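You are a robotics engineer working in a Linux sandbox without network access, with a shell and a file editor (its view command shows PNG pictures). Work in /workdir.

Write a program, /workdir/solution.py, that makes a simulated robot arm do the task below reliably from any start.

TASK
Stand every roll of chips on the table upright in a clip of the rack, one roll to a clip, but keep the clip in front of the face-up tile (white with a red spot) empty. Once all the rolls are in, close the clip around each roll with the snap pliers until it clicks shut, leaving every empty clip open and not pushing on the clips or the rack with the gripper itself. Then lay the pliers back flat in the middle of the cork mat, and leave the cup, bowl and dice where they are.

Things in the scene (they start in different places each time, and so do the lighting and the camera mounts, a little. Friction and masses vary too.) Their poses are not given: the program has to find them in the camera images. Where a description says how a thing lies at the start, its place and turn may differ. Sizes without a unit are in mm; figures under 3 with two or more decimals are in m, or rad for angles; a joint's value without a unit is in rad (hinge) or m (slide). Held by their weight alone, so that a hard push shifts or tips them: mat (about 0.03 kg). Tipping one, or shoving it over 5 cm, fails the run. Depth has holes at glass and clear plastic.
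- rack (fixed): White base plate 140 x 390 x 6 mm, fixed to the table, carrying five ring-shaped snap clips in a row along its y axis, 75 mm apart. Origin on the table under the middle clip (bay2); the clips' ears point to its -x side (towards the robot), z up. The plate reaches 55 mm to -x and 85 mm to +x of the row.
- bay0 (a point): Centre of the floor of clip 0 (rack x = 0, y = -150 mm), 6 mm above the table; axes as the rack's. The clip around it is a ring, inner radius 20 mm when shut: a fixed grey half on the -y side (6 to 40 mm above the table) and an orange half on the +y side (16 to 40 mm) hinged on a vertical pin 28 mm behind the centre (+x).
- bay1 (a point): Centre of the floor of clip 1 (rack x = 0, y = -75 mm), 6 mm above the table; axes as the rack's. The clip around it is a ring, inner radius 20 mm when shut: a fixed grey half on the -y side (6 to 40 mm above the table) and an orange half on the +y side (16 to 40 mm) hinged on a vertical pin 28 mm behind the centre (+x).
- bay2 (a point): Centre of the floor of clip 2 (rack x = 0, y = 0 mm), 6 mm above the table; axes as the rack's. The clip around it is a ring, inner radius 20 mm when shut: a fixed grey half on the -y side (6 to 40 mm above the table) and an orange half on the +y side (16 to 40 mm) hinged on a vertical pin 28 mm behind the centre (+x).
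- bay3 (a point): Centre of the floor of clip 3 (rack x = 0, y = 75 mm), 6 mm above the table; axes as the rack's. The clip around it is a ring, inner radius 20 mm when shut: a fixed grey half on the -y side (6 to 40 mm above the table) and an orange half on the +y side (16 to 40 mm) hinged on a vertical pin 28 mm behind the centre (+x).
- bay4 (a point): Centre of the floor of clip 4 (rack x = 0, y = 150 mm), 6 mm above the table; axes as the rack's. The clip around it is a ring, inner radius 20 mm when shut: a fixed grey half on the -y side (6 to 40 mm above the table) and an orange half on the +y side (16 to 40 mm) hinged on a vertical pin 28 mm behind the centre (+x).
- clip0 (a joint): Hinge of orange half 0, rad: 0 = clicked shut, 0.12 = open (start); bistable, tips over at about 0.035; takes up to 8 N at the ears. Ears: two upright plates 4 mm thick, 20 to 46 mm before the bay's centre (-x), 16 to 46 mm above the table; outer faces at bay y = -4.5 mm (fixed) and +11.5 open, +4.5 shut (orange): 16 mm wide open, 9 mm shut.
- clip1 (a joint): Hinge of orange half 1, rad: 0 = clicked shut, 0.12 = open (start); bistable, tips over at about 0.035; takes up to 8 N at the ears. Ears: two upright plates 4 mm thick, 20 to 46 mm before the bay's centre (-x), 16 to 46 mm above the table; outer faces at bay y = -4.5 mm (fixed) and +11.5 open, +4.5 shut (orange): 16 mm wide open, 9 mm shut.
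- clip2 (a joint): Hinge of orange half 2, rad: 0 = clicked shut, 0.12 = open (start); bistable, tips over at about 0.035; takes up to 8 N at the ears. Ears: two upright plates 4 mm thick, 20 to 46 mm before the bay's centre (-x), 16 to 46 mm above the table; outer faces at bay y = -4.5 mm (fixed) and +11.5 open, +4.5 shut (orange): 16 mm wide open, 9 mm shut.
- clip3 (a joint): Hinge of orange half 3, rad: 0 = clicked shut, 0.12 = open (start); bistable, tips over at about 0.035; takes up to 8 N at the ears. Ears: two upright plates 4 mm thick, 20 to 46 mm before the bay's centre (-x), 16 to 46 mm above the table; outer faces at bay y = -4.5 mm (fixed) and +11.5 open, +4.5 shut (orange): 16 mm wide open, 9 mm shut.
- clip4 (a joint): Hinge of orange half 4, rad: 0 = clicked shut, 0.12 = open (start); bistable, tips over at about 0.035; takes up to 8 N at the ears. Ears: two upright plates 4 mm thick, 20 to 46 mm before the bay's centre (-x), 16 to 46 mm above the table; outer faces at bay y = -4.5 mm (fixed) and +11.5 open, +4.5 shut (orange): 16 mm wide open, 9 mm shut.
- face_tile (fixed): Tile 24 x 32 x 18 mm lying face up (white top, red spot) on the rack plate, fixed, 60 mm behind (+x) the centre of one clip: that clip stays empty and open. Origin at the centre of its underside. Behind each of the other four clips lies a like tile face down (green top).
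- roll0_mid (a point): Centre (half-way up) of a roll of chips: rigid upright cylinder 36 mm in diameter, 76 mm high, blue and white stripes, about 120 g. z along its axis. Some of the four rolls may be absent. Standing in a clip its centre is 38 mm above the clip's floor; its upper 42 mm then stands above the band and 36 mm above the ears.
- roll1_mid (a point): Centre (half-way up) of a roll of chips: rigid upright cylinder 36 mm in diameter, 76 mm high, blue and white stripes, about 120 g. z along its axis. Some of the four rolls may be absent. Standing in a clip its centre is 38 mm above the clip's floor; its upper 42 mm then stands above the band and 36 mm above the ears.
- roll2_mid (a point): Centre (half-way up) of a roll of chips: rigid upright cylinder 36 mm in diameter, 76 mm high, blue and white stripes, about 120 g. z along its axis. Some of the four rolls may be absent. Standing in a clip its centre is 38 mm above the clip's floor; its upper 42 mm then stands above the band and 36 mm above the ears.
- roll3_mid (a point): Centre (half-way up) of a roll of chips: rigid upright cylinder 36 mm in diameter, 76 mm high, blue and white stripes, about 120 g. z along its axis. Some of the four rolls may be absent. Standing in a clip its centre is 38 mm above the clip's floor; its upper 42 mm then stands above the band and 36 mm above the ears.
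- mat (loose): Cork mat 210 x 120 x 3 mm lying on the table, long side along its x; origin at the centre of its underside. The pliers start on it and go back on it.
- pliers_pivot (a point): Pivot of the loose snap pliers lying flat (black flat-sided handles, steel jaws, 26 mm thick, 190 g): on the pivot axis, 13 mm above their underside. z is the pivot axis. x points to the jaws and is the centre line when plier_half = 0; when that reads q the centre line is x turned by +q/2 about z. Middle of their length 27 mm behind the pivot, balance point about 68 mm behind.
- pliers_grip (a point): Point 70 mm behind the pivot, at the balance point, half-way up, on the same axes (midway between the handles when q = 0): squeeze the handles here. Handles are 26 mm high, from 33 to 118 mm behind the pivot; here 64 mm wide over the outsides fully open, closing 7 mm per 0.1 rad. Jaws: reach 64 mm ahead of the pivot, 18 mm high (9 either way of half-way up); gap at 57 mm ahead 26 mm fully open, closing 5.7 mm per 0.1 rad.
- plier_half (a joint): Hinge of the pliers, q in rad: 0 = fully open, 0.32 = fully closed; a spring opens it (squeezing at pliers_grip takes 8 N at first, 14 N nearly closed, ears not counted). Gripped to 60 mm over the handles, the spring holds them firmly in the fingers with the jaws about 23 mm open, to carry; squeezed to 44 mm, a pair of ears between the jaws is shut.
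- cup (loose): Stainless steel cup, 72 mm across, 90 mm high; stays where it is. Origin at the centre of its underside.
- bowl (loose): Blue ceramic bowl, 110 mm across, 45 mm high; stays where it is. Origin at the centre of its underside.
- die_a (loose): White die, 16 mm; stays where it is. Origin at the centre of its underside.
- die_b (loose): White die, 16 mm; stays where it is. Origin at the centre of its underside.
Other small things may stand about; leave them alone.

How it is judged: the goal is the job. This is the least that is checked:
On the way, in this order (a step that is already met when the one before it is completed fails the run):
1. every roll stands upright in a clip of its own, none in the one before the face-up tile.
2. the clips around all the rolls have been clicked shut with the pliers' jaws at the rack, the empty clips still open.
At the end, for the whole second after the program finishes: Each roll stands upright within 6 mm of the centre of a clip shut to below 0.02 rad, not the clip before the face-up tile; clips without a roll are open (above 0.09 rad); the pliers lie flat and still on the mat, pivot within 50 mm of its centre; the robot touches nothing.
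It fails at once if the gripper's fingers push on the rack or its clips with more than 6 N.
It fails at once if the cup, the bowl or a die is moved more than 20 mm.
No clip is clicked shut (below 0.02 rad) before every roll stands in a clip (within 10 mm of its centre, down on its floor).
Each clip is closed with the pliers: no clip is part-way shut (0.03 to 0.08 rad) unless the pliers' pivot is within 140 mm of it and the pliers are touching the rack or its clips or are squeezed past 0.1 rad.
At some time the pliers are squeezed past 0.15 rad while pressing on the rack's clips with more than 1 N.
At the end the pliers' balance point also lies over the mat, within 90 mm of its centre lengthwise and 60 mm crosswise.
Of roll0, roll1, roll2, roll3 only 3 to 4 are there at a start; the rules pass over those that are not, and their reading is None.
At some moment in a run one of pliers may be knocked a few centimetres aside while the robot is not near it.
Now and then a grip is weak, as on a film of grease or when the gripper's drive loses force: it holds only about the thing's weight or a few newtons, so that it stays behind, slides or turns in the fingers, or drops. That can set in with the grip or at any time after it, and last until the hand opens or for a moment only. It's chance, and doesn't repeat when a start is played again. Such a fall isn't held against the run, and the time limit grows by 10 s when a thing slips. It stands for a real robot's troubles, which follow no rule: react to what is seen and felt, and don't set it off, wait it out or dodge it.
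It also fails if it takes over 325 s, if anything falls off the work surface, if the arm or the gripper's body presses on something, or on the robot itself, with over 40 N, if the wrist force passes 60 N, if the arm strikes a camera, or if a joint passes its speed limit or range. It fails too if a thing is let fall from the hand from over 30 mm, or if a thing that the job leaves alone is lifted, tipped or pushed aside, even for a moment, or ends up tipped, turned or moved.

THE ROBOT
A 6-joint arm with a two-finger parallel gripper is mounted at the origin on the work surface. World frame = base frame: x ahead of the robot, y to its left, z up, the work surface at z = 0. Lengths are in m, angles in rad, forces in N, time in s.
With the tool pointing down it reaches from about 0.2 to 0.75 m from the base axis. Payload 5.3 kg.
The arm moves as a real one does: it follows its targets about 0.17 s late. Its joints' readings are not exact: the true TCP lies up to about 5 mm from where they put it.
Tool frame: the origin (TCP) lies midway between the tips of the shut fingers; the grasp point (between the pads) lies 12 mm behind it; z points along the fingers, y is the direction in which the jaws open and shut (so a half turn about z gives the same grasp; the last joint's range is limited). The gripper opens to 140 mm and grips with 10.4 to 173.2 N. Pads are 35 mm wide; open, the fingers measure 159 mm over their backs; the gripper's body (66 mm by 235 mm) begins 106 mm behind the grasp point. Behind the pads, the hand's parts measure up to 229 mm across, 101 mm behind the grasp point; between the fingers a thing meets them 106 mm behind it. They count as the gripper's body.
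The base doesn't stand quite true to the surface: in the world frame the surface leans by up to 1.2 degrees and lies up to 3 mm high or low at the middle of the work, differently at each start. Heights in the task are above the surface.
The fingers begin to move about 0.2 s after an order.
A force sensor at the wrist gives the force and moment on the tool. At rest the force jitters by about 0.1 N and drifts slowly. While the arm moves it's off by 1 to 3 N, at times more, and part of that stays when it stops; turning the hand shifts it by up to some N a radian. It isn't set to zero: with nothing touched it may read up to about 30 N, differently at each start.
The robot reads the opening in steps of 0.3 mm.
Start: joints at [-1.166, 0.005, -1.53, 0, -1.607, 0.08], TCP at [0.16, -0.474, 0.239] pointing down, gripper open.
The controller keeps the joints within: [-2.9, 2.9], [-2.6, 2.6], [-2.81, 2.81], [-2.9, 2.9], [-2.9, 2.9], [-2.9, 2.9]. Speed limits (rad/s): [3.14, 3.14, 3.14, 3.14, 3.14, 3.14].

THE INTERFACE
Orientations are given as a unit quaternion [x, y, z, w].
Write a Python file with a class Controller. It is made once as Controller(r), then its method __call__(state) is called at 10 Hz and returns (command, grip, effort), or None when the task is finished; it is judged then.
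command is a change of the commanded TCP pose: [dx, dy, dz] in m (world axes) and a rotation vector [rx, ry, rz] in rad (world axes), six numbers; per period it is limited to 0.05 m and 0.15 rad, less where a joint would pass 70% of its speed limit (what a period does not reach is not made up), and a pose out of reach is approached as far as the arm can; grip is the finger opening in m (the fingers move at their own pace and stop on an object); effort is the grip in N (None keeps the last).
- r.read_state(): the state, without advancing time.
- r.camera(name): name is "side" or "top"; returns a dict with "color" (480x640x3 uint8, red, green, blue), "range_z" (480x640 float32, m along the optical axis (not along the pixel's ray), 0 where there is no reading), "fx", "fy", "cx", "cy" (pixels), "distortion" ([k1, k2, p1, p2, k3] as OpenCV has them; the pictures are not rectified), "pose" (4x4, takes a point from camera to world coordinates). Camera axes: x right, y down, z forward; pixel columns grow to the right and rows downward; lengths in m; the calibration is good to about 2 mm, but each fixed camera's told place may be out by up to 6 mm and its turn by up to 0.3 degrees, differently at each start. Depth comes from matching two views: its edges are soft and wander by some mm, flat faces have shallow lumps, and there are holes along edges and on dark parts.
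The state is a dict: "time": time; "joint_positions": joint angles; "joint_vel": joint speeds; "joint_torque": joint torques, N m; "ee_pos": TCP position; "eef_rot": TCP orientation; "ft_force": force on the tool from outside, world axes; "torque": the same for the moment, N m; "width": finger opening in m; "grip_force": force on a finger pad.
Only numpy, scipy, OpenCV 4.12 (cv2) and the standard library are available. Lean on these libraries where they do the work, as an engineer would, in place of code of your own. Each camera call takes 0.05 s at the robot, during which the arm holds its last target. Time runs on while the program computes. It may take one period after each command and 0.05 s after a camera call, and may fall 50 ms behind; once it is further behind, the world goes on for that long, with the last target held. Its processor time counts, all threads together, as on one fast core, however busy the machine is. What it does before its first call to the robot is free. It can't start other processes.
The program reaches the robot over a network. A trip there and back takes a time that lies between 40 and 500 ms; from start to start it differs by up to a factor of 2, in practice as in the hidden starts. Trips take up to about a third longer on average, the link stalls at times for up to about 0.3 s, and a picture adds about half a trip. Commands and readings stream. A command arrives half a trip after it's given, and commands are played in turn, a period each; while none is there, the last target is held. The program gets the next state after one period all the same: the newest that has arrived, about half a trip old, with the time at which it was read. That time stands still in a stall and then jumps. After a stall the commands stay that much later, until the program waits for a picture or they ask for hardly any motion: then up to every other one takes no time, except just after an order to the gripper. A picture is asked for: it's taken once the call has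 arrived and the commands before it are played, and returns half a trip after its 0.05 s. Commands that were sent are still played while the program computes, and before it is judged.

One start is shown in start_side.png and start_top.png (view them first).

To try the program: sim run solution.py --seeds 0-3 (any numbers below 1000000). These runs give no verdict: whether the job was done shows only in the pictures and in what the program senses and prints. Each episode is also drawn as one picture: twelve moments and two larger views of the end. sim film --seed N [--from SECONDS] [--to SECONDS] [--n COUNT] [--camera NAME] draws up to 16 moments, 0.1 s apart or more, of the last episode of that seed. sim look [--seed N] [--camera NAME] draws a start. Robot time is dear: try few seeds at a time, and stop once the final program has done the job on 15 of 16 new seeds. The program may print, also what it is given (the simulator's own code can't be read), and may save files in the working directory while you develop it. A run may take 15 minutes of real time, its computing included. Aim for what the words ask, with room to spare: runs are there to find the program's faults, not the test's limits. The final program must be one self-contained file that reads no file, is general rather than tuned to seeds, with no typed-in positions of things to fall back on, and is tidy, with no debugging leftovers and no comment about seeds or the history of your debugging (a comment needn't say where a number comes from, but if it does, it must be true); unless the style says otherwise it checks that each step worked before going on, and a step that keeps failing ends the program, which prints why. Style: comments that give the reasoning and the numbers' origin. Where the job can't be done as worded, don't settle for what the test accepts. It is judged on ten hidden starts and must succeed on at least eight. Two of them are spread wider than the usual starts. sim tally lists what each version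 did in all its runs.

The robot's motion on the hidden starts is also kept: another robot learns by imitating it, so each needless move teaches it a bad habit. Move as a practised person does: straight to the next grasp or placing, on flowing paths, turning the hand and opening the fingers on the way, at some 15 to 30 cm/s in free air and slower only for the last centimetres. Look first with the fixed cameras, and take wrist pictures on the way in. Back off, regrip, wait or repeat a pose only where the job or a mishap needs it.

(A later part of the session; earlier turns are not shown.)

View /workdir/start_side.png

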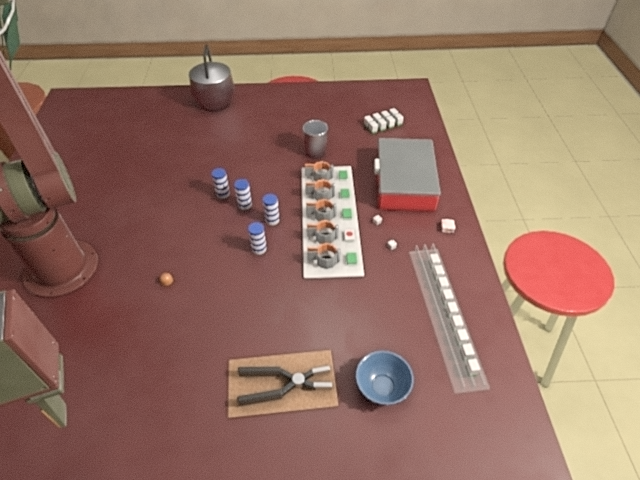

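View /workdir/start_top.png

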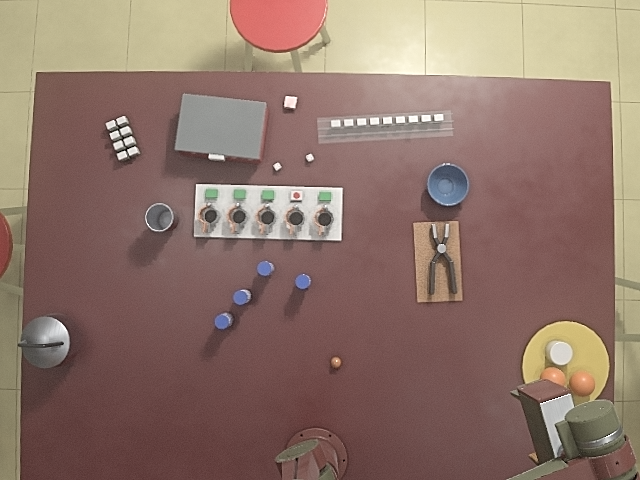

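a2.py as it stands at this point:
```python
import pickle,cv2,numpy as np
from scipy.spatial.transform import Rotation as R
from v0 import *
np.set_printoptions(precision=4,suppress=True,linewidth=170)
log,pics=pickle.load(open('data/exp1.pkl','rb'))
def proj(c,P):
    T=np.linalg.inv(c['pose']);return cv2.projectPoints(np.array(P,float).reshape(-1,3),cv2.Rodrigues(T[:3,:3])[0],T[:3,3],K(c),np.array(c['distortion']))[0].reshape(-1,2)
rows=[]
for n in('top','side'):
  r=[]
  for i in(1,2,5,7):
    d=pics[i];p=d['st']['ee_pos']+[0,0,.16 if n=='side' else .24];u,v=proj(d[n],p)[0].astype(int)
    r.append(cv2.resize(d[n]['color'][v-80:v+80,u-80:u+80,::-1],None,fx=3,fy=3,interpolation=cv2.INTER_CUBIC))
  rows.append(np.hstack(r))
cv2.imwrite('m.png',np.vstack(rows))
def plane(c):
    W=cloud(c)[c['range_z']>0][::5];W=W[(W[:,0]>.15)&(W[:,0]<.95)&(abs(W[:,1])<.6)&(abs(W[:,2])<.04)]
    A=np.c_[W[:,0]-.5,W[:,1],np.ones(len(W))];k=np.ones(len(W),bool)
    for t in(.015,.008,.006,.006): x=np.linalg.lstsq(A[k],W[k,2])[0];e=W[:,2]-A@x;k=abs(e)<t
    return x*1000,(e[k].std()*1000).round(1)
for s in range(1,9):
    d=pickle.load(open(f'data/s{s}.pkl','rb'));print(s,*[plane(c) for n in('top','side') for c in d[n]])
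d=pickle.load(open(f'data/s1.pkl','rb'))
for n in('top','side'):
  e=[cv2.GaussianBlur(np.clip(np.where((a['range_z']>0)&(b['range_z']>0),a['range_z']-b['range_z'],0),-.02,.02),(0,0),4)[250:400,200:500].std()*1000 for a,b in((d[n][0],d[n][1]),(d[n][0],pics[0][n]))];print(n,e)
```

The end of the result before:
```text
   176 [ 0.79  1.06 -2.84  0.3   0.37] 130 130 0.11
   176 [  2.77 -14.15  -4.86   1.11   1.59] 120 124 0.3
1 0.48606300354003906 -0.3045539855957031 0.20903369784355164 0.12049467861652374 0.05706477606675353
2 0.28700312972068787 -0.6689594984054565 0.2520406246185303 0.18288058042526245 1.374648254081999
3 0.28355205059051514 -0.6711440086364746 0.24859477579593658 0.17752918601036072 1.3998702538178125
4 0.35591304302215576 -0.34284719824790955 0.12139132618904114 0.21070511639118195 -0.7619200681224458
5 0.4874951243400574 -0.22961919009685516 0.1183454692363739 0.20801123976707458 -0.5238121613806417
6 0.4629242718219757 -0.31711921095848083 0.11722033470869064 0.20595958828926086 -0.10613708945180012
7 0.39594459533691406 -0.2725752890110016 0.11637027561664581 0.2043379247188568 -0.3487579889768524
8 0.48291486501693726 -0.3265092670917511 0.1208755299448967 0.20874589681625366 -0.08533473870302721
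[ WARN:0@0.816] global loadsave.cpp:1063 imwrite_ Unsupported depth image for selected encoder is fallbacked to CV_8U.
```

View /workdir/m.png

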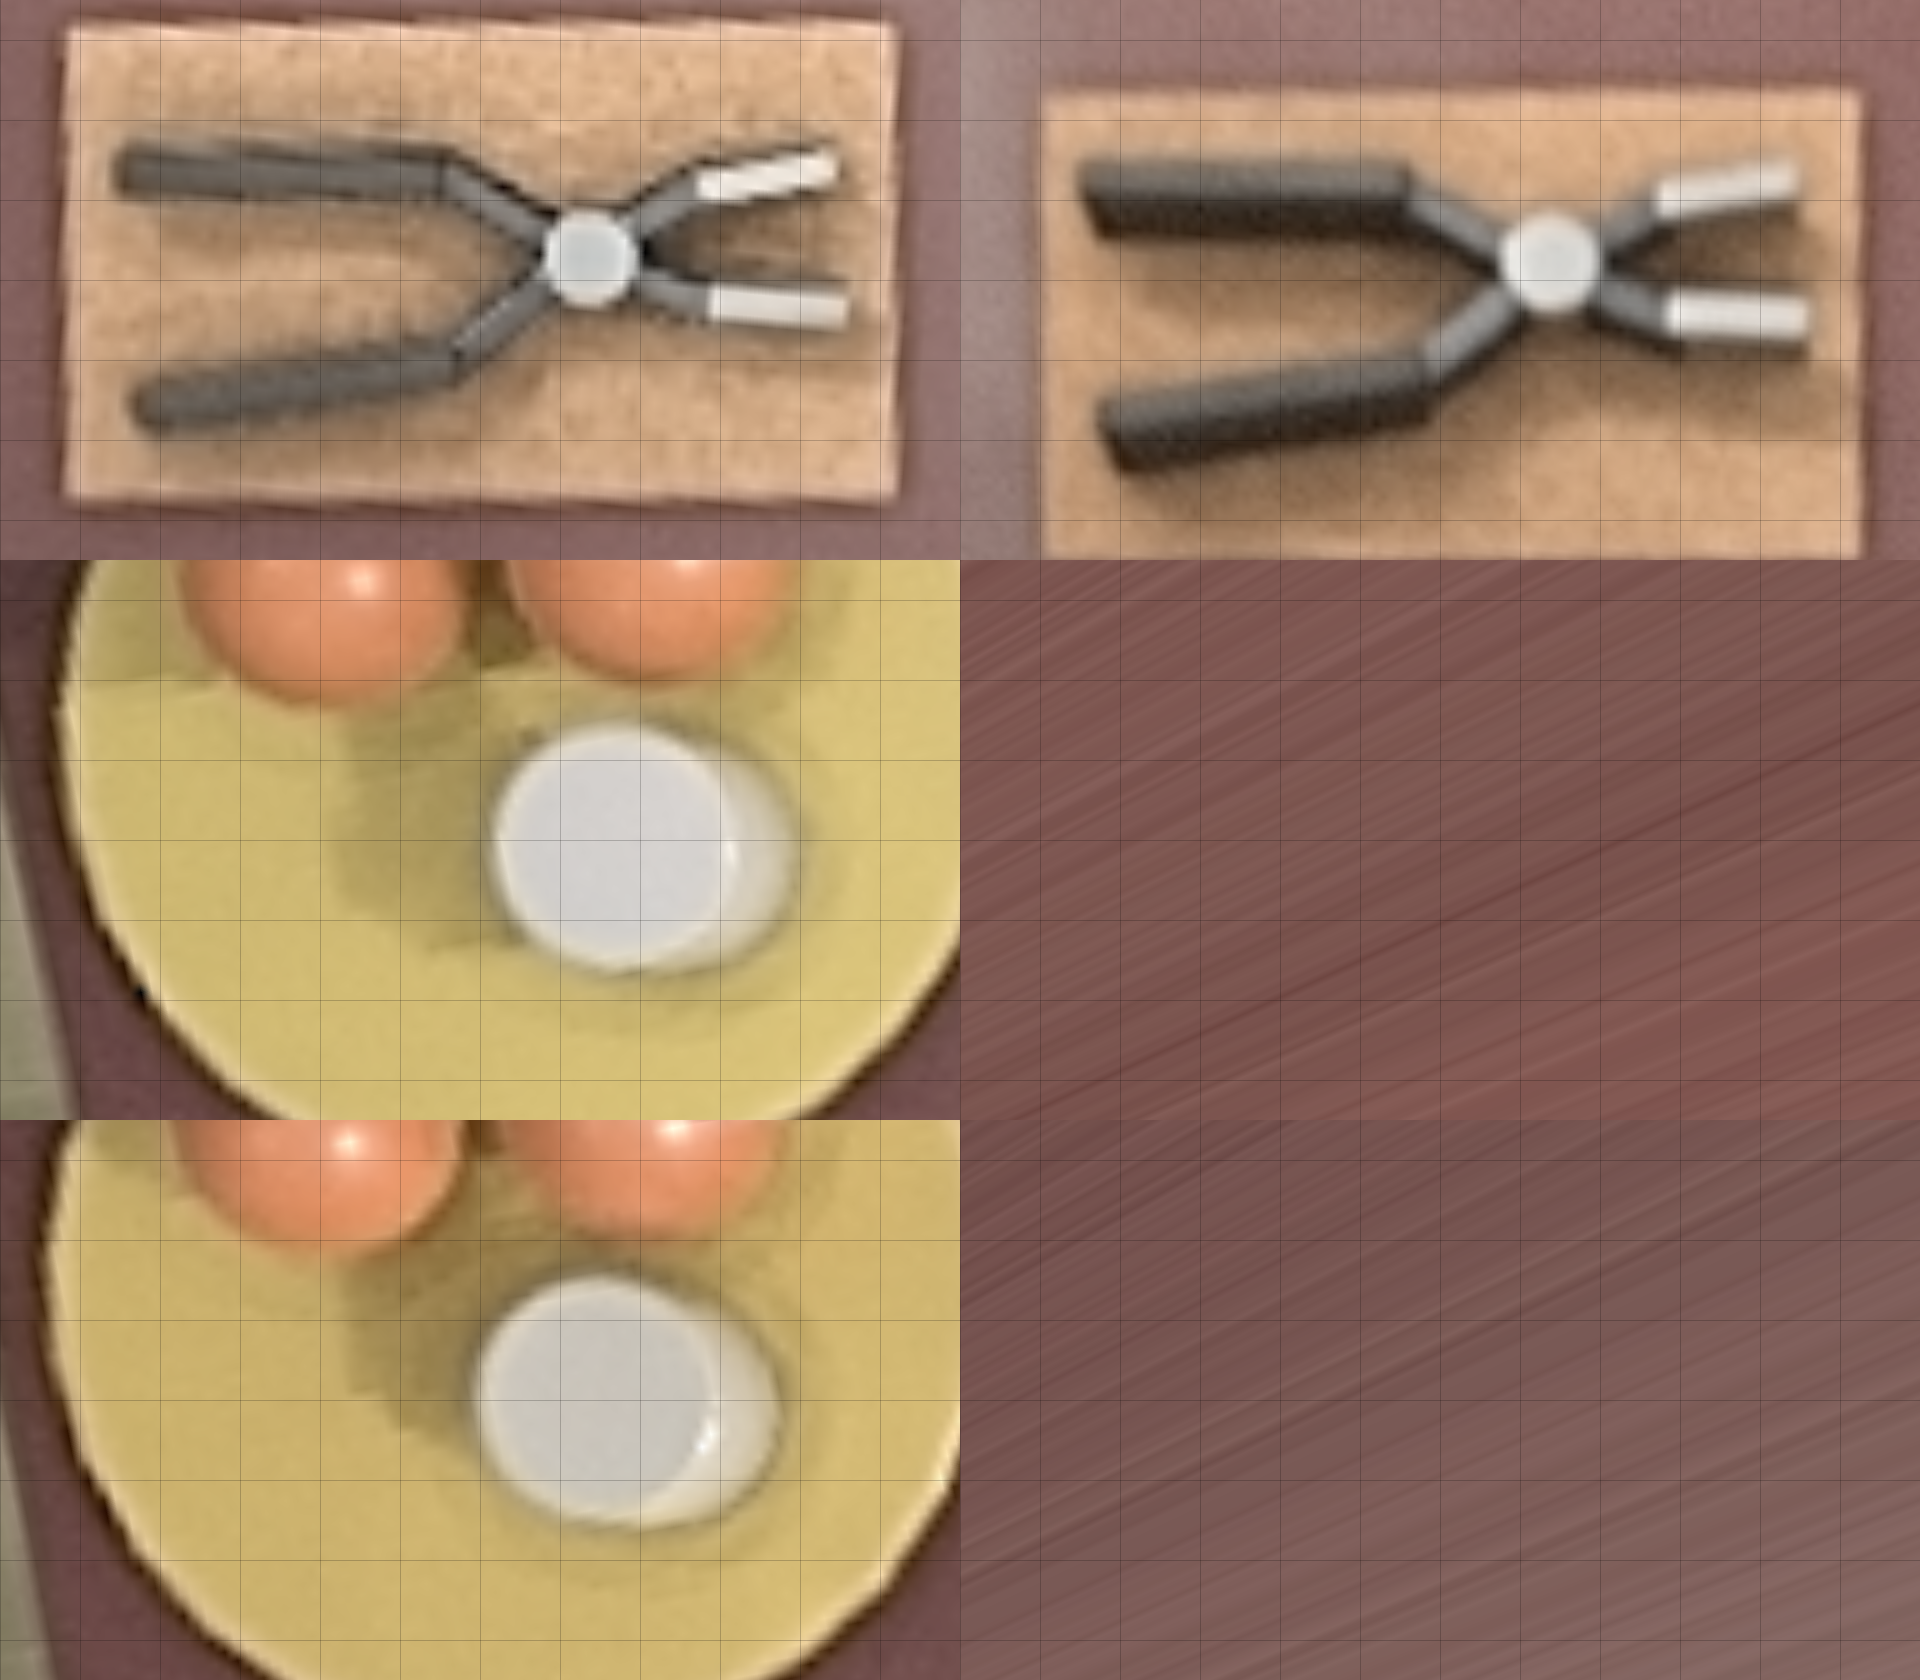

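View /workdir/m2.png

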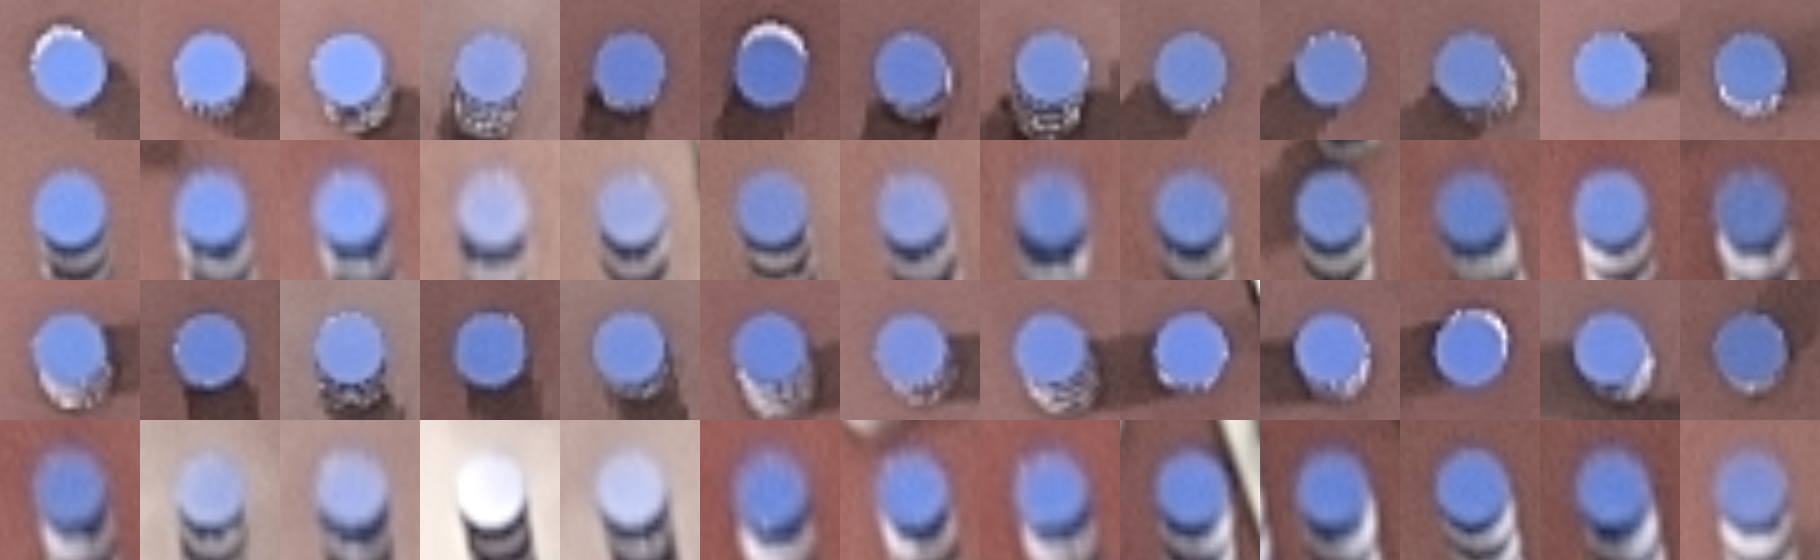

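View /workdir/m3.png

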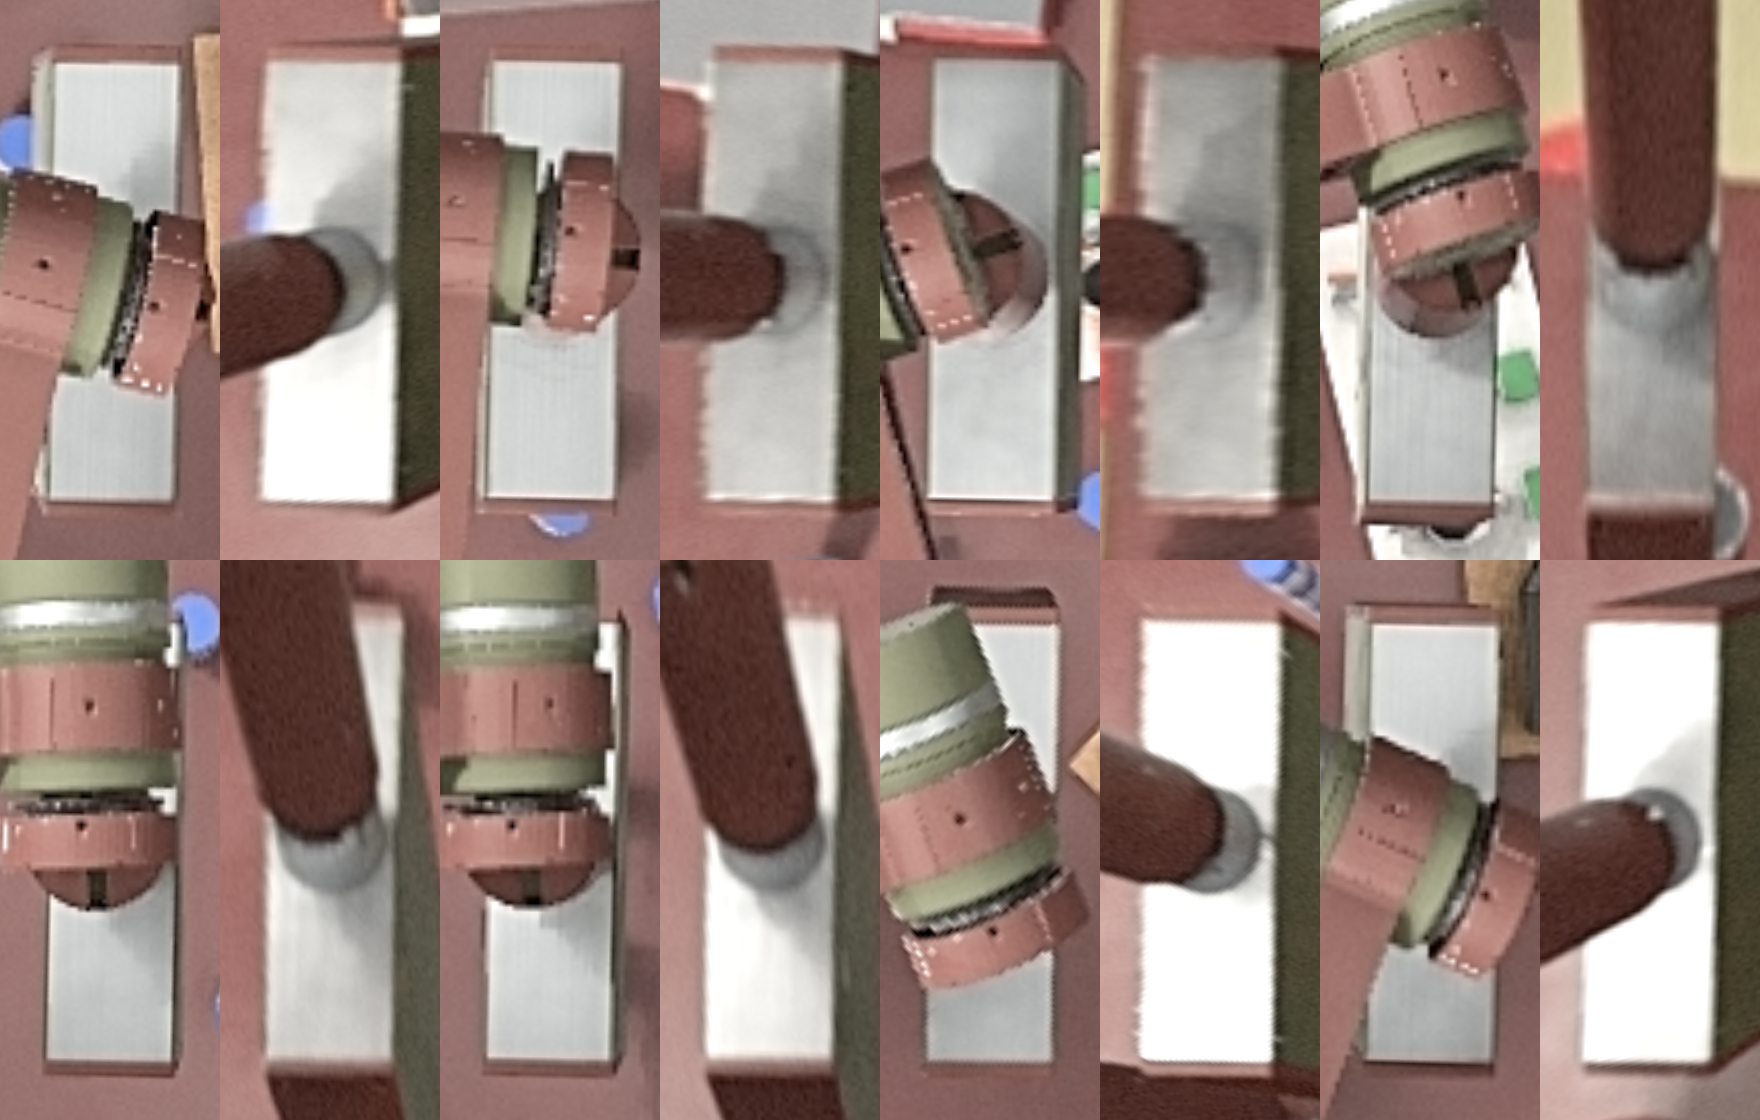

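```bash
cd /workdir; cat > p1_vision.py <<'E'
"""Stand the rolls of chips in the rack, snap their clips shut with the pliers, put the pliers back.

A roll has 2 mm of play in its clip, but the told camera poses and the arm's readings disagree by
10 mm or more. So everything is measured in one table frame (z = 0 on the surface) that both cameras
are tied to by the table's plane and the rack, and whatever the hand holds is measured in that same
frame just before it goes in. Depth only finds things; sharp colour edges give their exact place.

Lengths are in m. Sizes come from the task sheet unless a comment says they were measured.
"""
import itertools

import cv2
import numpy as np
from scipy import ndimage
from scipy.spatial.transform import Rotation, Slerp

cv2.setNumThreads(1)  # all threads count as computing time

UP = np.array([0.0, 0.0, 1.0])
WORK_CENTRE = np.array([0.5, 0.0])  # middle of the arm's reach, 0.2 to 0.75 m ahead

ROLL_RADIUS, ROLL_HEIGHT = 0.018, 0.076
BAY_Y = 0.075 * np.arange(-2, 3)
FLOOR_Z, BAND_Z, EAR_Z = 0.006, 0.040, 0.046
TILE_X, TILE_Z = 0.060, 0.024
MAT_Z = 0.003
PLIERS_HALF = 0.013  # half their thickness
PLIERS_GRIP = 0.070  # from the pivot back to where the handles are held
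PLIERS_MIDDLE = 0.027  # from the pivot back to the middle of their length
JAW_REACH = 0.064


class Failure(Exception):
    """A step that cannot be done, or keeps failing."""


# ---------------------------------------------------------------- geometry

def frame(position, yaw=0.0, pitch=0.0, roll=0.0):
    T = np.eye(4)
    T[:3, :3] = Rotation.from_euler("ZYX", [yaw, pitch, roll]).as_matrix()
    T[:len(position), 3] = position
    return T


def hand_down(position, yaw):
    """Tool pose pointing at the table; the fingers close at right angles to yaw."""
    return frame(position, yaw, 0.0, np.pi)


def shifted(T, offset):
    return frame(offset) @ T


def apply(T, points):
    return np.asarray(points, float) @ T[:3, :3].T + T[:3, 3]


def yaw_of(T):
    return np.arctan2(T[1, 0], T[0, 0])


def nearest_half_turn(yaw, to):
    return to + (yaw - to + np.pi / 2) % np.pi - np.pi / 2


def plane_frame(plane):
    """Frame on the plane z = a x + b y + c, turned as little as possible about the middle of the work."""
    T = np.eye(4)
    T[:3, :3] = Rotation.align_vectors([[-plane[0], -plane[1], 1.0]], [UP])[0].as_matrix()
    T[:3, 3] = np.r_[WORK_CENTRE, plane @ np.r_[WORK_CENTRE, 1]] - T[:3, :3] @ np.r_[WORK_CENTRE, 0]
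    return T


def box(x0, x1, y0, y1):
    return np.array([(x0, y0), (x1, y0), (x1, y1), (x0, y1)])


def bar(start, end, width):
    start, end = np.array(start), np.array(end)
    along = (end - start) / np.linalg.norm(end - start)
    left = np.array([-along[1], along[0]]) * width / 2
    return np.array([start - left, end - left, end + left, start + left])


def outline(corners, z, step):
    """Edge samples (point, tangent) round a counter-clockwise polygon, short of its blurred corners."""
    corners = np.c_[corners, np.full(len(corners), z)]
    samples = []
    for a, b in zip(corners, np.roll(corners, -1, 0)):
        length = np.linalg.norm(b - a)
        tangent = (b - a) / length
        places = np.linspace(0.003, length - 0.003, max(2, int(length / step)))
        samples += [(a + s * tangent, tangent) for s in places]
    return np.array(samples)


def circle(radius, z, count):
    a = np.arange(count) * 2 * np.pi / count
    return np.stack([np.c_[radius * np.cos(a), radius * np.sin(a), np.full(count, z)],
                     np.c_[-np.sin(a), np.cos(a), np.zeros(count)]], 1)


def placed(T, edges):
    return np.stack([apply(T, edges[:, 0]), edges[:, 1] @ T[:3, :3].T], 1)


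def pliers_bars(start, end, width, q):
    """A bar on one half of the pliers and its mirror image, with the hinge closed by q."""
    turn = frame((0, 0), -q / 2)[:2, :2]
    start, end = turn @ start, turn @ end
    return [bar(start, end, width), bar(start * (1, -1), end * (1, -1), width)]


# Bars of the open pliers about the pivot, measured in rectified pictures: start, end, width.
JAW = ((0.0285, 0.0135), (0.0635, 0.018), 0.008)
HANDLE = ((-0.034, -0.023), (-0.118, -0.030), 0.012)
PIVOT_RADIUS = 0.0115


def pliers_steel(q):
    """Edges of the pliers' bright parts: the tops of the jaws and the cap on the pivot."""
    return np.vstack([outline(b, 0.009, 0.003) for b in pliers_bars(*JAW, q)]
                     + [circle(PIVOT_RADIUS, PLIERS_HALF, 20)])


PLATE_EDGES = outline(box(-0.055, 0.085, -0.195, 0.195), FLOOR_Z, 0.008)
MAT_EDGES = outline(box(-0.105, 0.105, -0.060, 0.060), MAT_Z, 0.008)
ROLL_EDGES = circle(ROLL_RADIUS, 0.0, 32)
# The bright top of the gripper's body serves as a marker; its size and place were measured in pictures.
MARKER = frame((0, 0, -0.2475), roll=np.pi)
MARKER_EDGES = outline(box(-0.032, 0.032, -0.1095, 0.1095), 0.0, 0.005)


# ---------------------------------------------------------------- pictures

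def sample(image, pixels):
    pixels = np.asarray(pixels, np.float32)
    return cv2.remap(image, pixels[..., 0], pixels[..., 1], cv2.INTER_LINEAR,
                     borderMode=cv2.BORDER_REPLICATE)


def blobs(mask, smallest, largest):
    """The pixels (rows, columns) of each connected patch of a mask whose area is in range."""
    _, labels, stats, _ = cv2.connectedComponentsWithStats(mask.astype(np.uint8))
    for label, (x, y, w, h, area) in enumerate(stats):
        if label and smallest <= area <= largest:
            rows, cols = np.nonzero(labels[y:y + h, x:x + w] == label)
            yield rows + y, cols + x


class Camera:
    """A fixed camera and its newest picture. Its pose starts as told and is then tied to the table."""

    def __init__(self, shot):
        self.K = np.array([[shot["fx"], 0, shot["cx"]], [0, shot["fy"], shot["cy"]], [0, 0, 1]])
        self.D = np.array(shot["distortion"], float)
        self.pose = np.array(shot["pose"], float)
        size = shot["range_z"].shape[::-1]
        flat = cv2.initInverseRectificationMap(self.K, self.D, np.eye(3), np.eye(3), size, cv2.CV_32FC2)[0]
        self.rays = np.dstack([flat, np.ones(flat.shape[:2], np.float32)])
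        self.load(shot)

    def load(self, shot):
        self.rgb = shot["color"].astype(np.float32)
        self.red, self.green, self.blue = cv2.split(self.rgb)
        self.white = np.minimum(np.minimum(self.red, self.green), self.blue)
        self.depth = shot["range_z"]
        self.cloud = cv2.transform(self.rays * self.depth[..., None], self.pose[:3])
        self.cloud[self.depth <= 0] = np.nan

    def correct(self, T):
        self.pose = T @ self.pose
        self.cloud = cv2.transform(self.cloud, T[:3])

    def project(self, points):
        local = (np.reshape(points, (-1, 3)) - self.pose[:3, 3]) @ self.pose[:3, :3]
        return cv2.projectPoints(local, np.zeros(3), np.zeros(3), self.K, self.D)[0][:, 0]

    def at(self, image, points):
        return sample(image, self.project(points)[None])[0]

    def onto(self, pixels, z):
        """Where the rays through pixels (rows, columns) meet the height z."""
        rays = self.rays[pixels] @ self.pose[:3, :3].T
        return self.pose[:3, 3] + rays * ((z - self.pose[2, 3]) / rays[:, 2:])

    def sees(self, points):
        """Which points are in the picture with nothing well in front of them."""
        rows_cols = self.project(points)[:, ::-1].T
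        depth = ndimage.map_coordinates(self.depth, rows_cols, order=0, cval=1e-3)
        return (depth == 0) | (depth > (points - self.pose[:3, 3]) @ self.pose[:3, 2] - 0.035)

    def rectified(self, image, corner, size, cell):
        """The picture laid on the xy plane of the frame `corner`: columns along x, rows along y."""
        C = np.linalg.inv(self.pose) @ corner
        to_camera = np.c_[C[:3, 0] * cell, C[:3, 1] * cell, C[:3, 3]]
        pixels = cv2.initUndistortRectifyMap(self.K, self.D, np.linalg.inv(to_camera), np.eye(3),
                                             size, cv2.CV_32FC2)[0]
        return sample(image, pixels)

    def table_plane(self):
        points = self.cloud[::3, ::3].reshape(-1, 3)
        points = points[(np.linalg.norm(points[:, :2] - WORK_CENTRE, axis=1) < 0.6) & (abs(points[:, 2]) < 0.04)]
        A = np.c_[points[:, :2], np.ones(len(points))]
        keep = np.ones(len(points), bool)
        for tolerance in (0.015, 0.008, 0.006, 0.006):  # down to twice the measured depth noise
            plane = np.linalg.lstsq(A[keep], points[keep, 2], rcond=None)[0]
            keep = abs(points[:, 2] - A @ plane) < tolerance
        return plane


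def fit_edges(views, pose_of, sigma, reaches):
    """Fit a model's edges to pictures that are brighter inside the model than outside it.

    views are (camera, picture, edge samples), pose_of(x) places the model, sigma is how far each x
    may be expected to lie from 0, and reaches are the pixels searched across the edges in each round.
    Returns x, the number of samples that lie on an edge, and the number in view.
    """
    sigma = np.array(sigma, float)
    x = np.zeros(len(sigma))
    for reach in reaches:
        steps = np.arange(-reach - 0.75, reach + 0.76, 0.25)
        pose, nudged = pose_of(x), [pose_of(x + 0.01 * d) for d in np.diag(sigma)]
        slopes, shifts, in_view = [], [], 0
        for camera, picture, edges in views:
            points, tangents = placed(pose, edges).transpose(1, 0, 2)
            pixels = camera.project(points)
            along = camera.project(points + 1e-3 * tangents) - pixels
            outward = np.c_[-along[:, 1], along[:, 0]] / np.linalg.norm(along, axis=1)[:, None]
            profile = sample(picture, pixels[:, None] + steps[:, None] * outward[:, None])
            fall = -4 * ndimage.gaussian_filter1d(profile, 2.0, axis=1, order=1, mode="nearest")
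            peak = 1 + np.argmax(fall[:, 1:-1], 1)
            before, top, after = (fall[np.arange(len(peak)), peak + i] for i in (-1, 0, 1))
            seen = camera.sees(points)
            good = seen & (top > 6) & (top > before) & (top > after)  # 6 grey levels a pixel: above noise
            shift = steps[peak] + 0.125 * (before - after) / np.minimum(before - 2 * top + after, -1e-6)
            slope = [((camera.project(apply(T, edges[:, 0])) - pixels) * outward).sum(1) / 0.01 for T in nudged]
            slopes.append(np.transpose(slope)[good])
            shifts.append(shift[good])
            in_view += seen.sum()
        J, shift = np.vstack(slopes), np.concatenate(shifts)
        # Neighbouring samples share their errors, so each counts as good to one pixel only.
        # The weights narrow step by step until edges of other things no longer pull.
        step = np.zeros(len(x))
        for scale in np.geomspace(reach, 0.6, 8):
            weighted = J.T / (1 + ((shift - J @ step) / scale) ** 2) ** 2
            step = np.linalg.solve(weighted @ J + np.eye(len(x)), weighted @ shift - x / sigma)
        x = x + step * sigma
    return x, int((abs(shift - J @ step) < 0.7).sum()), int(in_view)


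def fit_flat(views, T, reaches):
    """Slide and turn a thing on the table to fit its edges."""
    x, found, in_view = fit_edges(views, lambda x: T @ frame(x[:2], x[2]), (0.02, 0.02, 0.05), reaches)
    return T @ frame(x[:2], x[2]), found, in_view


def fit_roll_top(cameras, centre, sigma):
    """Fit the disc on top of a roll. It is told by its own colour, which shade or glare may change."""
    views = []
    for camera in cameras:
        colour = np.median(camera.at(camera.rgb, apply(frame(centre), 0.3 * ROLL_EDGES[:, 0])), 0)
        unlike = cv2.absdiff(camera.rgb, (*colour.tolist(), 0))
        views.append((camera, -cv2.transform(unlike, np.full((1, 3), 0.5)), ROLL_EDGES))
    x, found, _ = fit_edges(views, lambda x: frame(centre + x), sigma, (3, 1.5, 1.5))
    return centre + x, found


class Scene:
    """What the two cameras tell, in the table frame."""

    def __init__(self, top_shot, side_shot):
        self.cameras = self.top, self.side = Camera(top_shot), Camera(side_shot)
        planes = [camera.table_plane() for camera in self.cameras]
        self.table = plane_frame(np.mean(planes, 0))  # table frame to the robot's world
        for camera, plane in zip(self.cameras, planes):
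            camera.correct(np.linalg.inv(plane_frame(plane)))
        # Each camera puts the rack somewhere a little different: both are moved to the mean.
        rough = self.find_rack()
        racks = []
        for camera in self.cameras:
            rack, found, in_view = fit_flat([(camera, camera.white, PLATE_EDGES)], rough, (9, 3, 1.5))
            if found < 0.5 * len(PLATE_EDGES):
                raise Failure("the rack's outline is not clear in both cameras")
            racks.append(rack)
        apart = np.linalg.inv(racks[0]) @ racks[1]
        self.rack = racks[0] @ frame(apart[:2, 3] / 2, yaw_of(apart) / 2)
        for camera, rack in zip(self.cameras, racks):
            camera.correct(self.rack @ np.linalg.inv(rack))
        self.kept_empty = self.find_face_up_tile()

    def in_bay(self, bay, x, y, z):
        return apply(self.rack, (x, BAY_Y[bay] + y, z))

    def find_rack(self):
        """Try each pair of green tiles as two of the row; the right guess has dark floors on white."""
        top = self.top
        green = top.green - np.maximum(top.red, top.blue) > 15
        tiles = [top.onto(pixels, TILE_Z).mean(0)[:2] for pixels in blobs(green, 25, 300)]
        floors = [(0, y, FLOOR_Z) for y in BAY_Y]
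        plate = [(x, y + side, FLOOR_Z) for y in BAY_Y for x in (-0.042, 0.075) for side in (-0.03, 0.03)]
        best, best_contrast = None, 60
        for a, b in itertools.permutations(tiles, 2):
            pitches = np.linalg.norm(b - a) / 0.075
            if not 2 <= round(pitches) <= 4 or abs(pitches - round(pitches)) > 0.1:
                continue
            for y in BAY_Y[:5 - round(pitches)]:
                T = frame(a, np.arctan2(*(b - a)[::-1]) - np.pi / 2) @ frame((-TILE_X, -y))
                contrast = top.at(top.white, apply(T, plate)).mean() - top.at(top.white, apply(T, floors)).mean()
                if contrast > best_contrast:
                    best, best_contrast = T, contrast
        if best is None:
            raise Failure("the rack is not in view")
        return best

    def find_face_up_tile(self):
        tiles = [self.in_bay(bay, TILE_X, 0, TILE_Z) for bay in range(5)]
        redness = sum(camera.at(camera.red - camera.green, tiles) for camera in self.cameras)
        if np.sort(redness)[-1] - np.sort(redness)[-2] < 30:
            raise Failure("no tile stands out as the face-up one")
        return int(np.argmax(redness))

    def find_mat(self, near=None):
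        """The mat's pose, or None: a flat cork-coloured patch of the right size, fitted by its edges."""
        top = self.top
        cork = (top.green - top.blue > 14) & (top.red - top.green > 14) & (abs(top.cloud[..., 2]) < 0.02)
        cork = cv2.morphologyEx(cork.astype(np.uint8), cv2.MORPH_CLOSE, np.ones((7, 7)))
        guesses = [] if near is None else [near]
        for pixels in blobs(cork, 1200, 6000):
            centre, size, angle = cv2.minAreaRect(top.onto(pixels, MAT_Z)[:, :2].astype(np.float32))
            if abs(max(size) - 0.21) < 0.025 and abs(min(size) - 0.12) < 0.02:
                guesses.append(frame(centre, np.radians(angle + 90 * (size[0] < size[1]))))
        views = [(camera, 2 * camera.green - camera.blue, MAT_EDGES) for camera in self.cameras]
        fits = [fit_flat(views, guess, (4, 1.5)) for guess in guesses]
        fits = [fit for fit in fits if fit[1] > max(35, 0.5 * fit[2])]
        return max(fits, key=lambda fit: fit[1])[0] if fits else None

    def standing_rolls(self):
        """Centres of the tops of the upright rolls in view: small round patches at a roll's height."""
        tops = []
        for camera in self.cameras:
            height = cv2.medianBlur(np.nan_to_num(camera.cloud[..., 2]), 3)
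            level = ((height > 0.064) & (height < 0.095)).astype(np.uint8)
            for pixels in blobs(cv2.morphologyEx(level, cv2.MORPH_OPEN, np.ones((3, 3))), 40, 500):
                points = camera.cloud[pixels]
                centre = np.nanmean(points, 0)
                spread = np.nanpercentile(np.linalg.norm(points[:, :2] - centre[:2], axis=1), 95)
                if not 0.010 < spread < 0.026 or any(np.linalg.norm((centre - t)[:2]) < 0.03 for t in tops):
                    continue
                x, y, _ = apply(np.linalg.inv(self.rack), centre)
                centre[2] = ROLL_HEIGHT + (FLOOR_Z if -0.06 < x < 0.09 and abs(y) < 0.2 else 0)
                watching = [c for c in self.cameras if c.sees(ROLL_EDGES[:, 0] + centre).mean() > 0.7]
                if not watching:
                    continue
                centre, found = fit_roll_top(watching, centre, (0.008, 0.008, 1e-5))
                column = [centre - UP * down for down in np.linspace(0, 0.03, 8)]
                if found >= 12 and max(c.at(c.blue - c.red, column).max() for c in watching) > 20:
                    tops.append(centre)
        return tops

    def fit_pliers(self, guess, q, sigma, reaches):
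        """Fit the pliers' steel parts; sigma is for x, y, z, yaw and pitch about where they are held."""
        held_at = frame((-PLIERS_GRIP, 0))

        def pose_of(x):
            return guess @ held_at @ frame(x[:3], x[3], x[4]) @ np.linalg.inv(held_at)

        views = [(camera, camera.blue, pliers_steel(q)) for camera in self.cameras]
        x, found, in_view = fit_edges(views, pose_of, sigma, reaches)
        return pose_of(x), found / max(in_view, 60)

    def find_pliers(self, near=None):
        """Pose of the pivot of the pliers lying open, or None. They are sought by their relief."""
        lying = (0.01, 0.01, 0.002, 0.05, 0.02)
        if near is not None:
            pose, quality = self.fit_pliers(near, 0.0, lying, (2.5, 1.5))
            if quality > 0.65:
                return pose
        cell, size, half = 0.004, (220, 340), 32
        corner = frame((0.05, -0.68, 0.025))
        relief, views = 0, 0
        for camera in self.cameras:
            height = camera.rectified(np.ascontiguousarray(camera.cloud[..., 2]), corner, size, cell)
            known = (height > -0.02) & (height < 0.045)
            relief = relief + np.where(known, np.clip(height, 0, 0.02) - 0.006, 0)
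            views = views + known
        relief = (relief / np.maximum(views, 1)).astype(np.float32)
        links = pliers_bars((0, 0), JAW[0], 0.008, 0) + pliers_bars((0, 0), HANDLE[0], 0.008, 0)
        shape = pliers_bars(*JAW, 0) + pliers_bars(*HANDLE, 0) + links
        guesses = []
        for yaw in np.radians(np.arange(0, 360, 8)):
            ridge = np.zeros((2 * half + 1, 2 * half + 1), np.uint8)
            for part in shape:
                corners = part @ frame((0, 0), yaw)[:2, :2].T / cell + half
                cv2.fillConvexPoly(ridge, np.round(corners * 16).astype(np.int32), 1, shift=4)
            ridge = ridge.astype(np.float32)
            template = cv2.GaussianBlur(ridge, (0, 0), 0.8) - cv2.GaussianBlur(ridge, (0, 0), 3.5)
            _, score, _, place = cv2.minMaxLoc(cv2.matchTemplate(relief, template, cv2.TM_CCORR))
            pivot = corner[:2, 3] + (np.array(place) + half) * cell
            guesses.append((score, frame((*pivot, PLIERS_HALF + MAT_Z / 2), yaw)))
        guesses.sort(key=lambda guess: -guess[0])
        fits = [self.fit_pliers(T, 0.0, lying, (3.5, 2, 1.5)) for _, T in guesses[:5]]
        pose, quality = max(fits, key=lambda fit: fit[1])
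        return pose if quality > 0.5 else None

    def fit_marker(self, hand, sigma, reaches):
        """Shift and turn (x, y, z, yaw) from a believed tool pose to the one seen, or None."""
        marker = hand @ MARKER
        # From above, a flank of the body shines as brightly as its top, so that edge is left out.
        eye = apply(np.linalg.inv(marker), self.top.pose[:3, 3])
        outward_x = MARKER_EDGES[:, 1, 1]
        views = [(self.top, self.top.blue, MARKER_EDGES[outward_x * eye[0] < 0.04]),
                 (self.side, self.side.blue, MARKER_EDGES)]
        x, found, in_view = fit_edges(views, lambda x: shifted(marker, x[:3]) @ frame((0, 0), x[3]), sigma, reaches)
        return x if found > max(40, 0.5 * in_view) else None
E
cat > a5.py <<'E'
from p1_vision import *
import pickle,time
np.set_printoptions(precision=2,suppress=True,linewidth=170)
for s in range(1,9):
  d=pickle.load(open(f'data/s{s}.pkl','rb'))
  for k in (0,1):
    t=time.time();S=Scene(d['top'][k],d['side'][k]);t1=time.time();m=S.find_mat();t2=time.time();rs=S.standing_rolls();t3=time.time();p=S.find_pliers();t4=time.time()
    print(s,np.diff([t,t1,t2,t3,t4]),S.kept_empty,S.rack[:2,3]*1000,'mat',m[:2,3]*1000,'pl',p[:3,3]*1000,round(yaw_of(p),3),round(p[2,0],3),S.fit_pliers(p,0,(.01,.01,.002,.05,.02),(1.5,))[1].__round__(2),len(rs))
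    if k==0:
      for r in rs: print('     ',r*1000,*[((lambda a:((a[0]-r)[:2]*1000,a[1]))(fit_roll_top([c],r,(.008,.008,1e-5)))) for c in S.cameras])
log,pics=pickle.load(open('data/exp1.pkl','rb'))
S=Scene(pics[0]['top'],pics[0]['side'])
for d in pics[1:]:
    for c,n in zip(S.cameras,('top','side')):c.load(d[n])
    P=np.eye(4);P[:3,:3]=Rotation.from_quat(d['st']['eef_rot']).as_matrix();P[:3,3]=d['st']['ee_pos']
    P=np.linalg.inv(S.table)@P
    x=S.fit_marker(P,(.01,.01,.01,.02),(8,3,1.5));p=S.find_pliers()
    print(P[:3,3]*1000,None if x is None else x*1000,len(S.standing_rolls()),None if p is None else p[:3,3]*1000)
E
python3 a5.py
```

```text
1 [0.15 0.   0.12 0.07] 1 [637.87  50.22] mat [ 488.65 -310.76] pl [ 515.34 -305.03   16.97] 0.131 0.015 0.94 3
      [ 516.72 -125.52   76.  ] (array([ 0.47, -1.28]), 30) (array([-0.06,  1.  ]), 32)
      [482.69 119.12  76.  ] (array([ 0.09, -0.76]), 29) (array([0.18, 1.59]), 30)
      [397.58 257.85  76.  ] (array([-0.26, -0.6 ]), 32) (array([0.38, 1.52]), 32)
1 [0.14 0.   0.09 0.07] 1 [637.87  50.25] mat [ 488.67 -310.67] pl [ 515.32 -304.97   16.9 ] 0.13 0.015 0.93 3
2 [0.13 0.01 0.09 0.07] 1 [631.92 133.39] mat [ 466.19 -248.94] pl [ 491.2  -261.55   15.17] -0.342 0.005 0.83 4
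      [551.25 380.08  76.  ] (array([-0.56,  0.66]), 31) (array([ 0.47, -0.58]), 32)
      [523.31  71.14  76.  ] (array([-0.26,  0.23]), 26) (array([ 1.12, -0.07]), 26)
      [ 486.73 -119.53   76.  ] (array([-0.52, -0.63]), 31) (array([0.61, 0.8 ]), 32)
      [420.28 157.    76.  ] (array([-0.35,  0.07]), 29) (array([ 0.74, -0.22]), 32)
2 [0.13 0.01 0.08 0.06] 1 [631.92 133.37] mat [ 466.15 -248.93] pl [ 491.24 -261.59   15.1 ] -0.341 0.004 0.83 4
3 [0.13 0.01 0.1  0.07] 0 [629.61   7.43] mat [ 501.44 -382.72] pl [ 533.74 -394.22   16.26] -0.323 0.012 0.95 4
      [560.32 395.84  76.  ] (array([-0.01, -0.22]), 24) (array([0.  , 0.59]), 32)
      [517.14  69.36  76.  ] (array([-0.31, -0.86]), 30) (array([0.24, 0.64]), 32)
      [514.61 -37.91  76.  ] (array([-0.29, -0.97]), 31) (array([0.12, 0.96]), 31)
      [376.98 190.04  76.  ] (array([-0.54, -0.55]), 28) (array([0.55, 0.89]), 32)
3 [0.12 0.01 0.09 0.07] 0 [629.62   7.46] mat [ 501.41 -382.67] pl [ 533.72 -394.15   16.24] -0.322 0.011 0.95 4
4 [0.13 0.01 0.09 0.06] 0 [621.3   18.49] mat [ 357.03 -342.89] pl [ 379.65 -350.75   16.25] -0.796 0.01 0.98 3
      [482.85 -58.54  76.  ] (array([ 0.23, -0.56]), 32) (array([0.08, 1.99]), 29)
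      [449.7   90.56  76.  ] (array([ 0.21, -0.96]), 29) (array([-0.4 ,  1.23]), 30)
      [398.53 223.04  76.  ] (array([ 0.31, -0.52]), 29) (array([-0.26,  1.63]), 29)
4 [0.13 0.01 0.09 0.07] 0 [621.28  18.57] mat [ 357.01 -342.95] pl [ 379.59 -350.7    15.89] -0.797 0.008 0.98 3
5 [0.13 0.01 0.12 0.07] 1 [639.83 123.46] mat [ 487.27 -230.3 ] pl [ 501.35 -249.62   17.2 ] -0.643 0.014 0.87 4
      [538.62  16.04  76.  ] (array([ 0.28, -0.41]), 30) (array([-0.92,  0.6 ]), 27)
      [468.49 277.76  76.  ] (array([-0.26, -0.03]), 28) (array([0.28, 0.07]), 32)
      [445.72 -18.95  76.  ] (array([0.08, 0.07]), 31) (array([-0.38, -0.01]), 26)
      [389.31 168.95  76.  ] (array([-0.2 ,  0.05]), 30) (array([ 0.92, -0.08]), 29)
5 [0.13 0.01 0.09 0.07] 1 [639.82 123.43] mat [ 487.37 -230.28] pl [ 501.09 -250.32   16.89] -0.625 0.014 0.86 4
6 [0.13 0.01 0.12 0.07] 0 [623.54 103.15] mat [ 465.07 -313.3 ] pl [ 489.5  -327.25   16.83] -0.025 0.015 0.92 4
      [504.67  26.67  76.  ] (array([ 0.27, -1.02]), 25) (array([-0.1 ,  1.09]), 30)
      [413.43 364.8   76.  ] (array([-0.07, -0.28]), 23) (array([0.15, 0.51]), 29)
      [399.   163.56  76.  ] (array([-0.07, -0.48]), 29) (array([0.05, 1.43]), 29)
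      [360.65 296.72  76.  ] (array([-0.19, -0.47]), 27) (array([0.12, 0.79]), 30)
6 [0.13 0.   0.1  0.07] 0 [623.53 103.17] mat [ 465.04 -313.21] pl [ 489.48 -327.28   16.71] -0.024 0.014 0.92 4
7 [0.13 0.01 0.09 0.07] 4 [586.24 136.17] mat [ 394.23 -269.34] pl [ 411.86 -277.32   17.81] -0.266 0.021 0.97 4
      [514.98  38.29  76.  ] (array([-0.67, -1.15]), 27) (array([0.26, 1.15]), 29)
      [449.9  145.92  76.  ] (array([-0.67, -0.64]), 28) (array([0.33, 0.93]), 29)
      [ 446.78 -105.09   76.  ] (array([-1.04, -1.97]), 29) (array([-0.06,  0.99]), 29)
      [388.25 174.07  76.  ] (array([-0.35, -0.55]), 31) (array([0.48, 1.48]), 28)
7 [0.13 0.01 0.11 0.07] 4 [586.25 136.14] mat [ 394.24 -269.4 ] pl [ 411.67 -277.73   17.76] -0.254 0.019 0.97 4
8 [0.13 0.01 0.1  0.07] 0 [648.97 101.61] mat [ 482.2  -325.41] pl [ 505.47 -329.99   17.55] -0.12 0.018 0.92 4
      [520.74  -9.65  76.  ] (array([ 0.15, -0.69]), 31) (array([-0.83,  2.36]), 28)
      [473.07  70.51  76.  ] (array([ 0.36, -1.18]), 28) (array([0.16, 1.69]), 30)
      [ 455.62 -132.34   76.  ] (array([ 0.45, -1.36]), 26) (array([-0.39,  0.65]), 29)
      [377.83 247.67  76.  ] (array([ 0.25, -0.79]), 26) (array([0.14, 2.35]), 28)
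8 [0.12 0.01 0.1  0.06] 0 [648.97 101.63] mat [ 482.22 -325.48] pl [ 505.4  -330.02   17.61] -0.119 0.018 0.92 4
[ 447.23 -149.84  150.54] [ -1.06   1.09  -1.77 -13.74] 3 [ 515.5  -305.14   17.25]
[ 627.97 -100.4   113.98] [ -0.71   0.07  -2.1  -14.75] 3 [ 515.37 -305.     17.07]
[598.21 149.72 113.03] [  0.41  -1.43  -0.89 -12.06] 3 [ 515.42 -305.08   17.1 ]
[598.76 149.99 113.05] [-0.93  0.21 -4.49  5.15] 3 [ 515.41 -305.05   17.03]
[447.24 -20.03 150.41] [  1.32   0.64  -0.88 -16.66] 3 [ 515.38 -305.05   17.11]
[420.07 -20.13   2.23] [  0.77   1.29  -0.51 -15.6 ] 3 [ 515.52 -305.07   17.22]
[ 356.87 -199.68  148.88] [ -0.56   1.04  -1.23 -18.13] 3 [ 515.3  -305.07   16.91]
[ 360.   -200.32    3.  ] [ -1.06   1.27  -0.59 -13.72] 3 [ 515.41 -304.98   17.08]
[ 396.23 -200.24  199.74] [-2.16  0.24 -2.69 13.19] 3 [ 510.69 -321.07   17.18]
[ 392.79 -199.15  194.48] [  0.68  -0.5    1.79 -14.68] 3 [ 510.82 -320.68   17.25]
```

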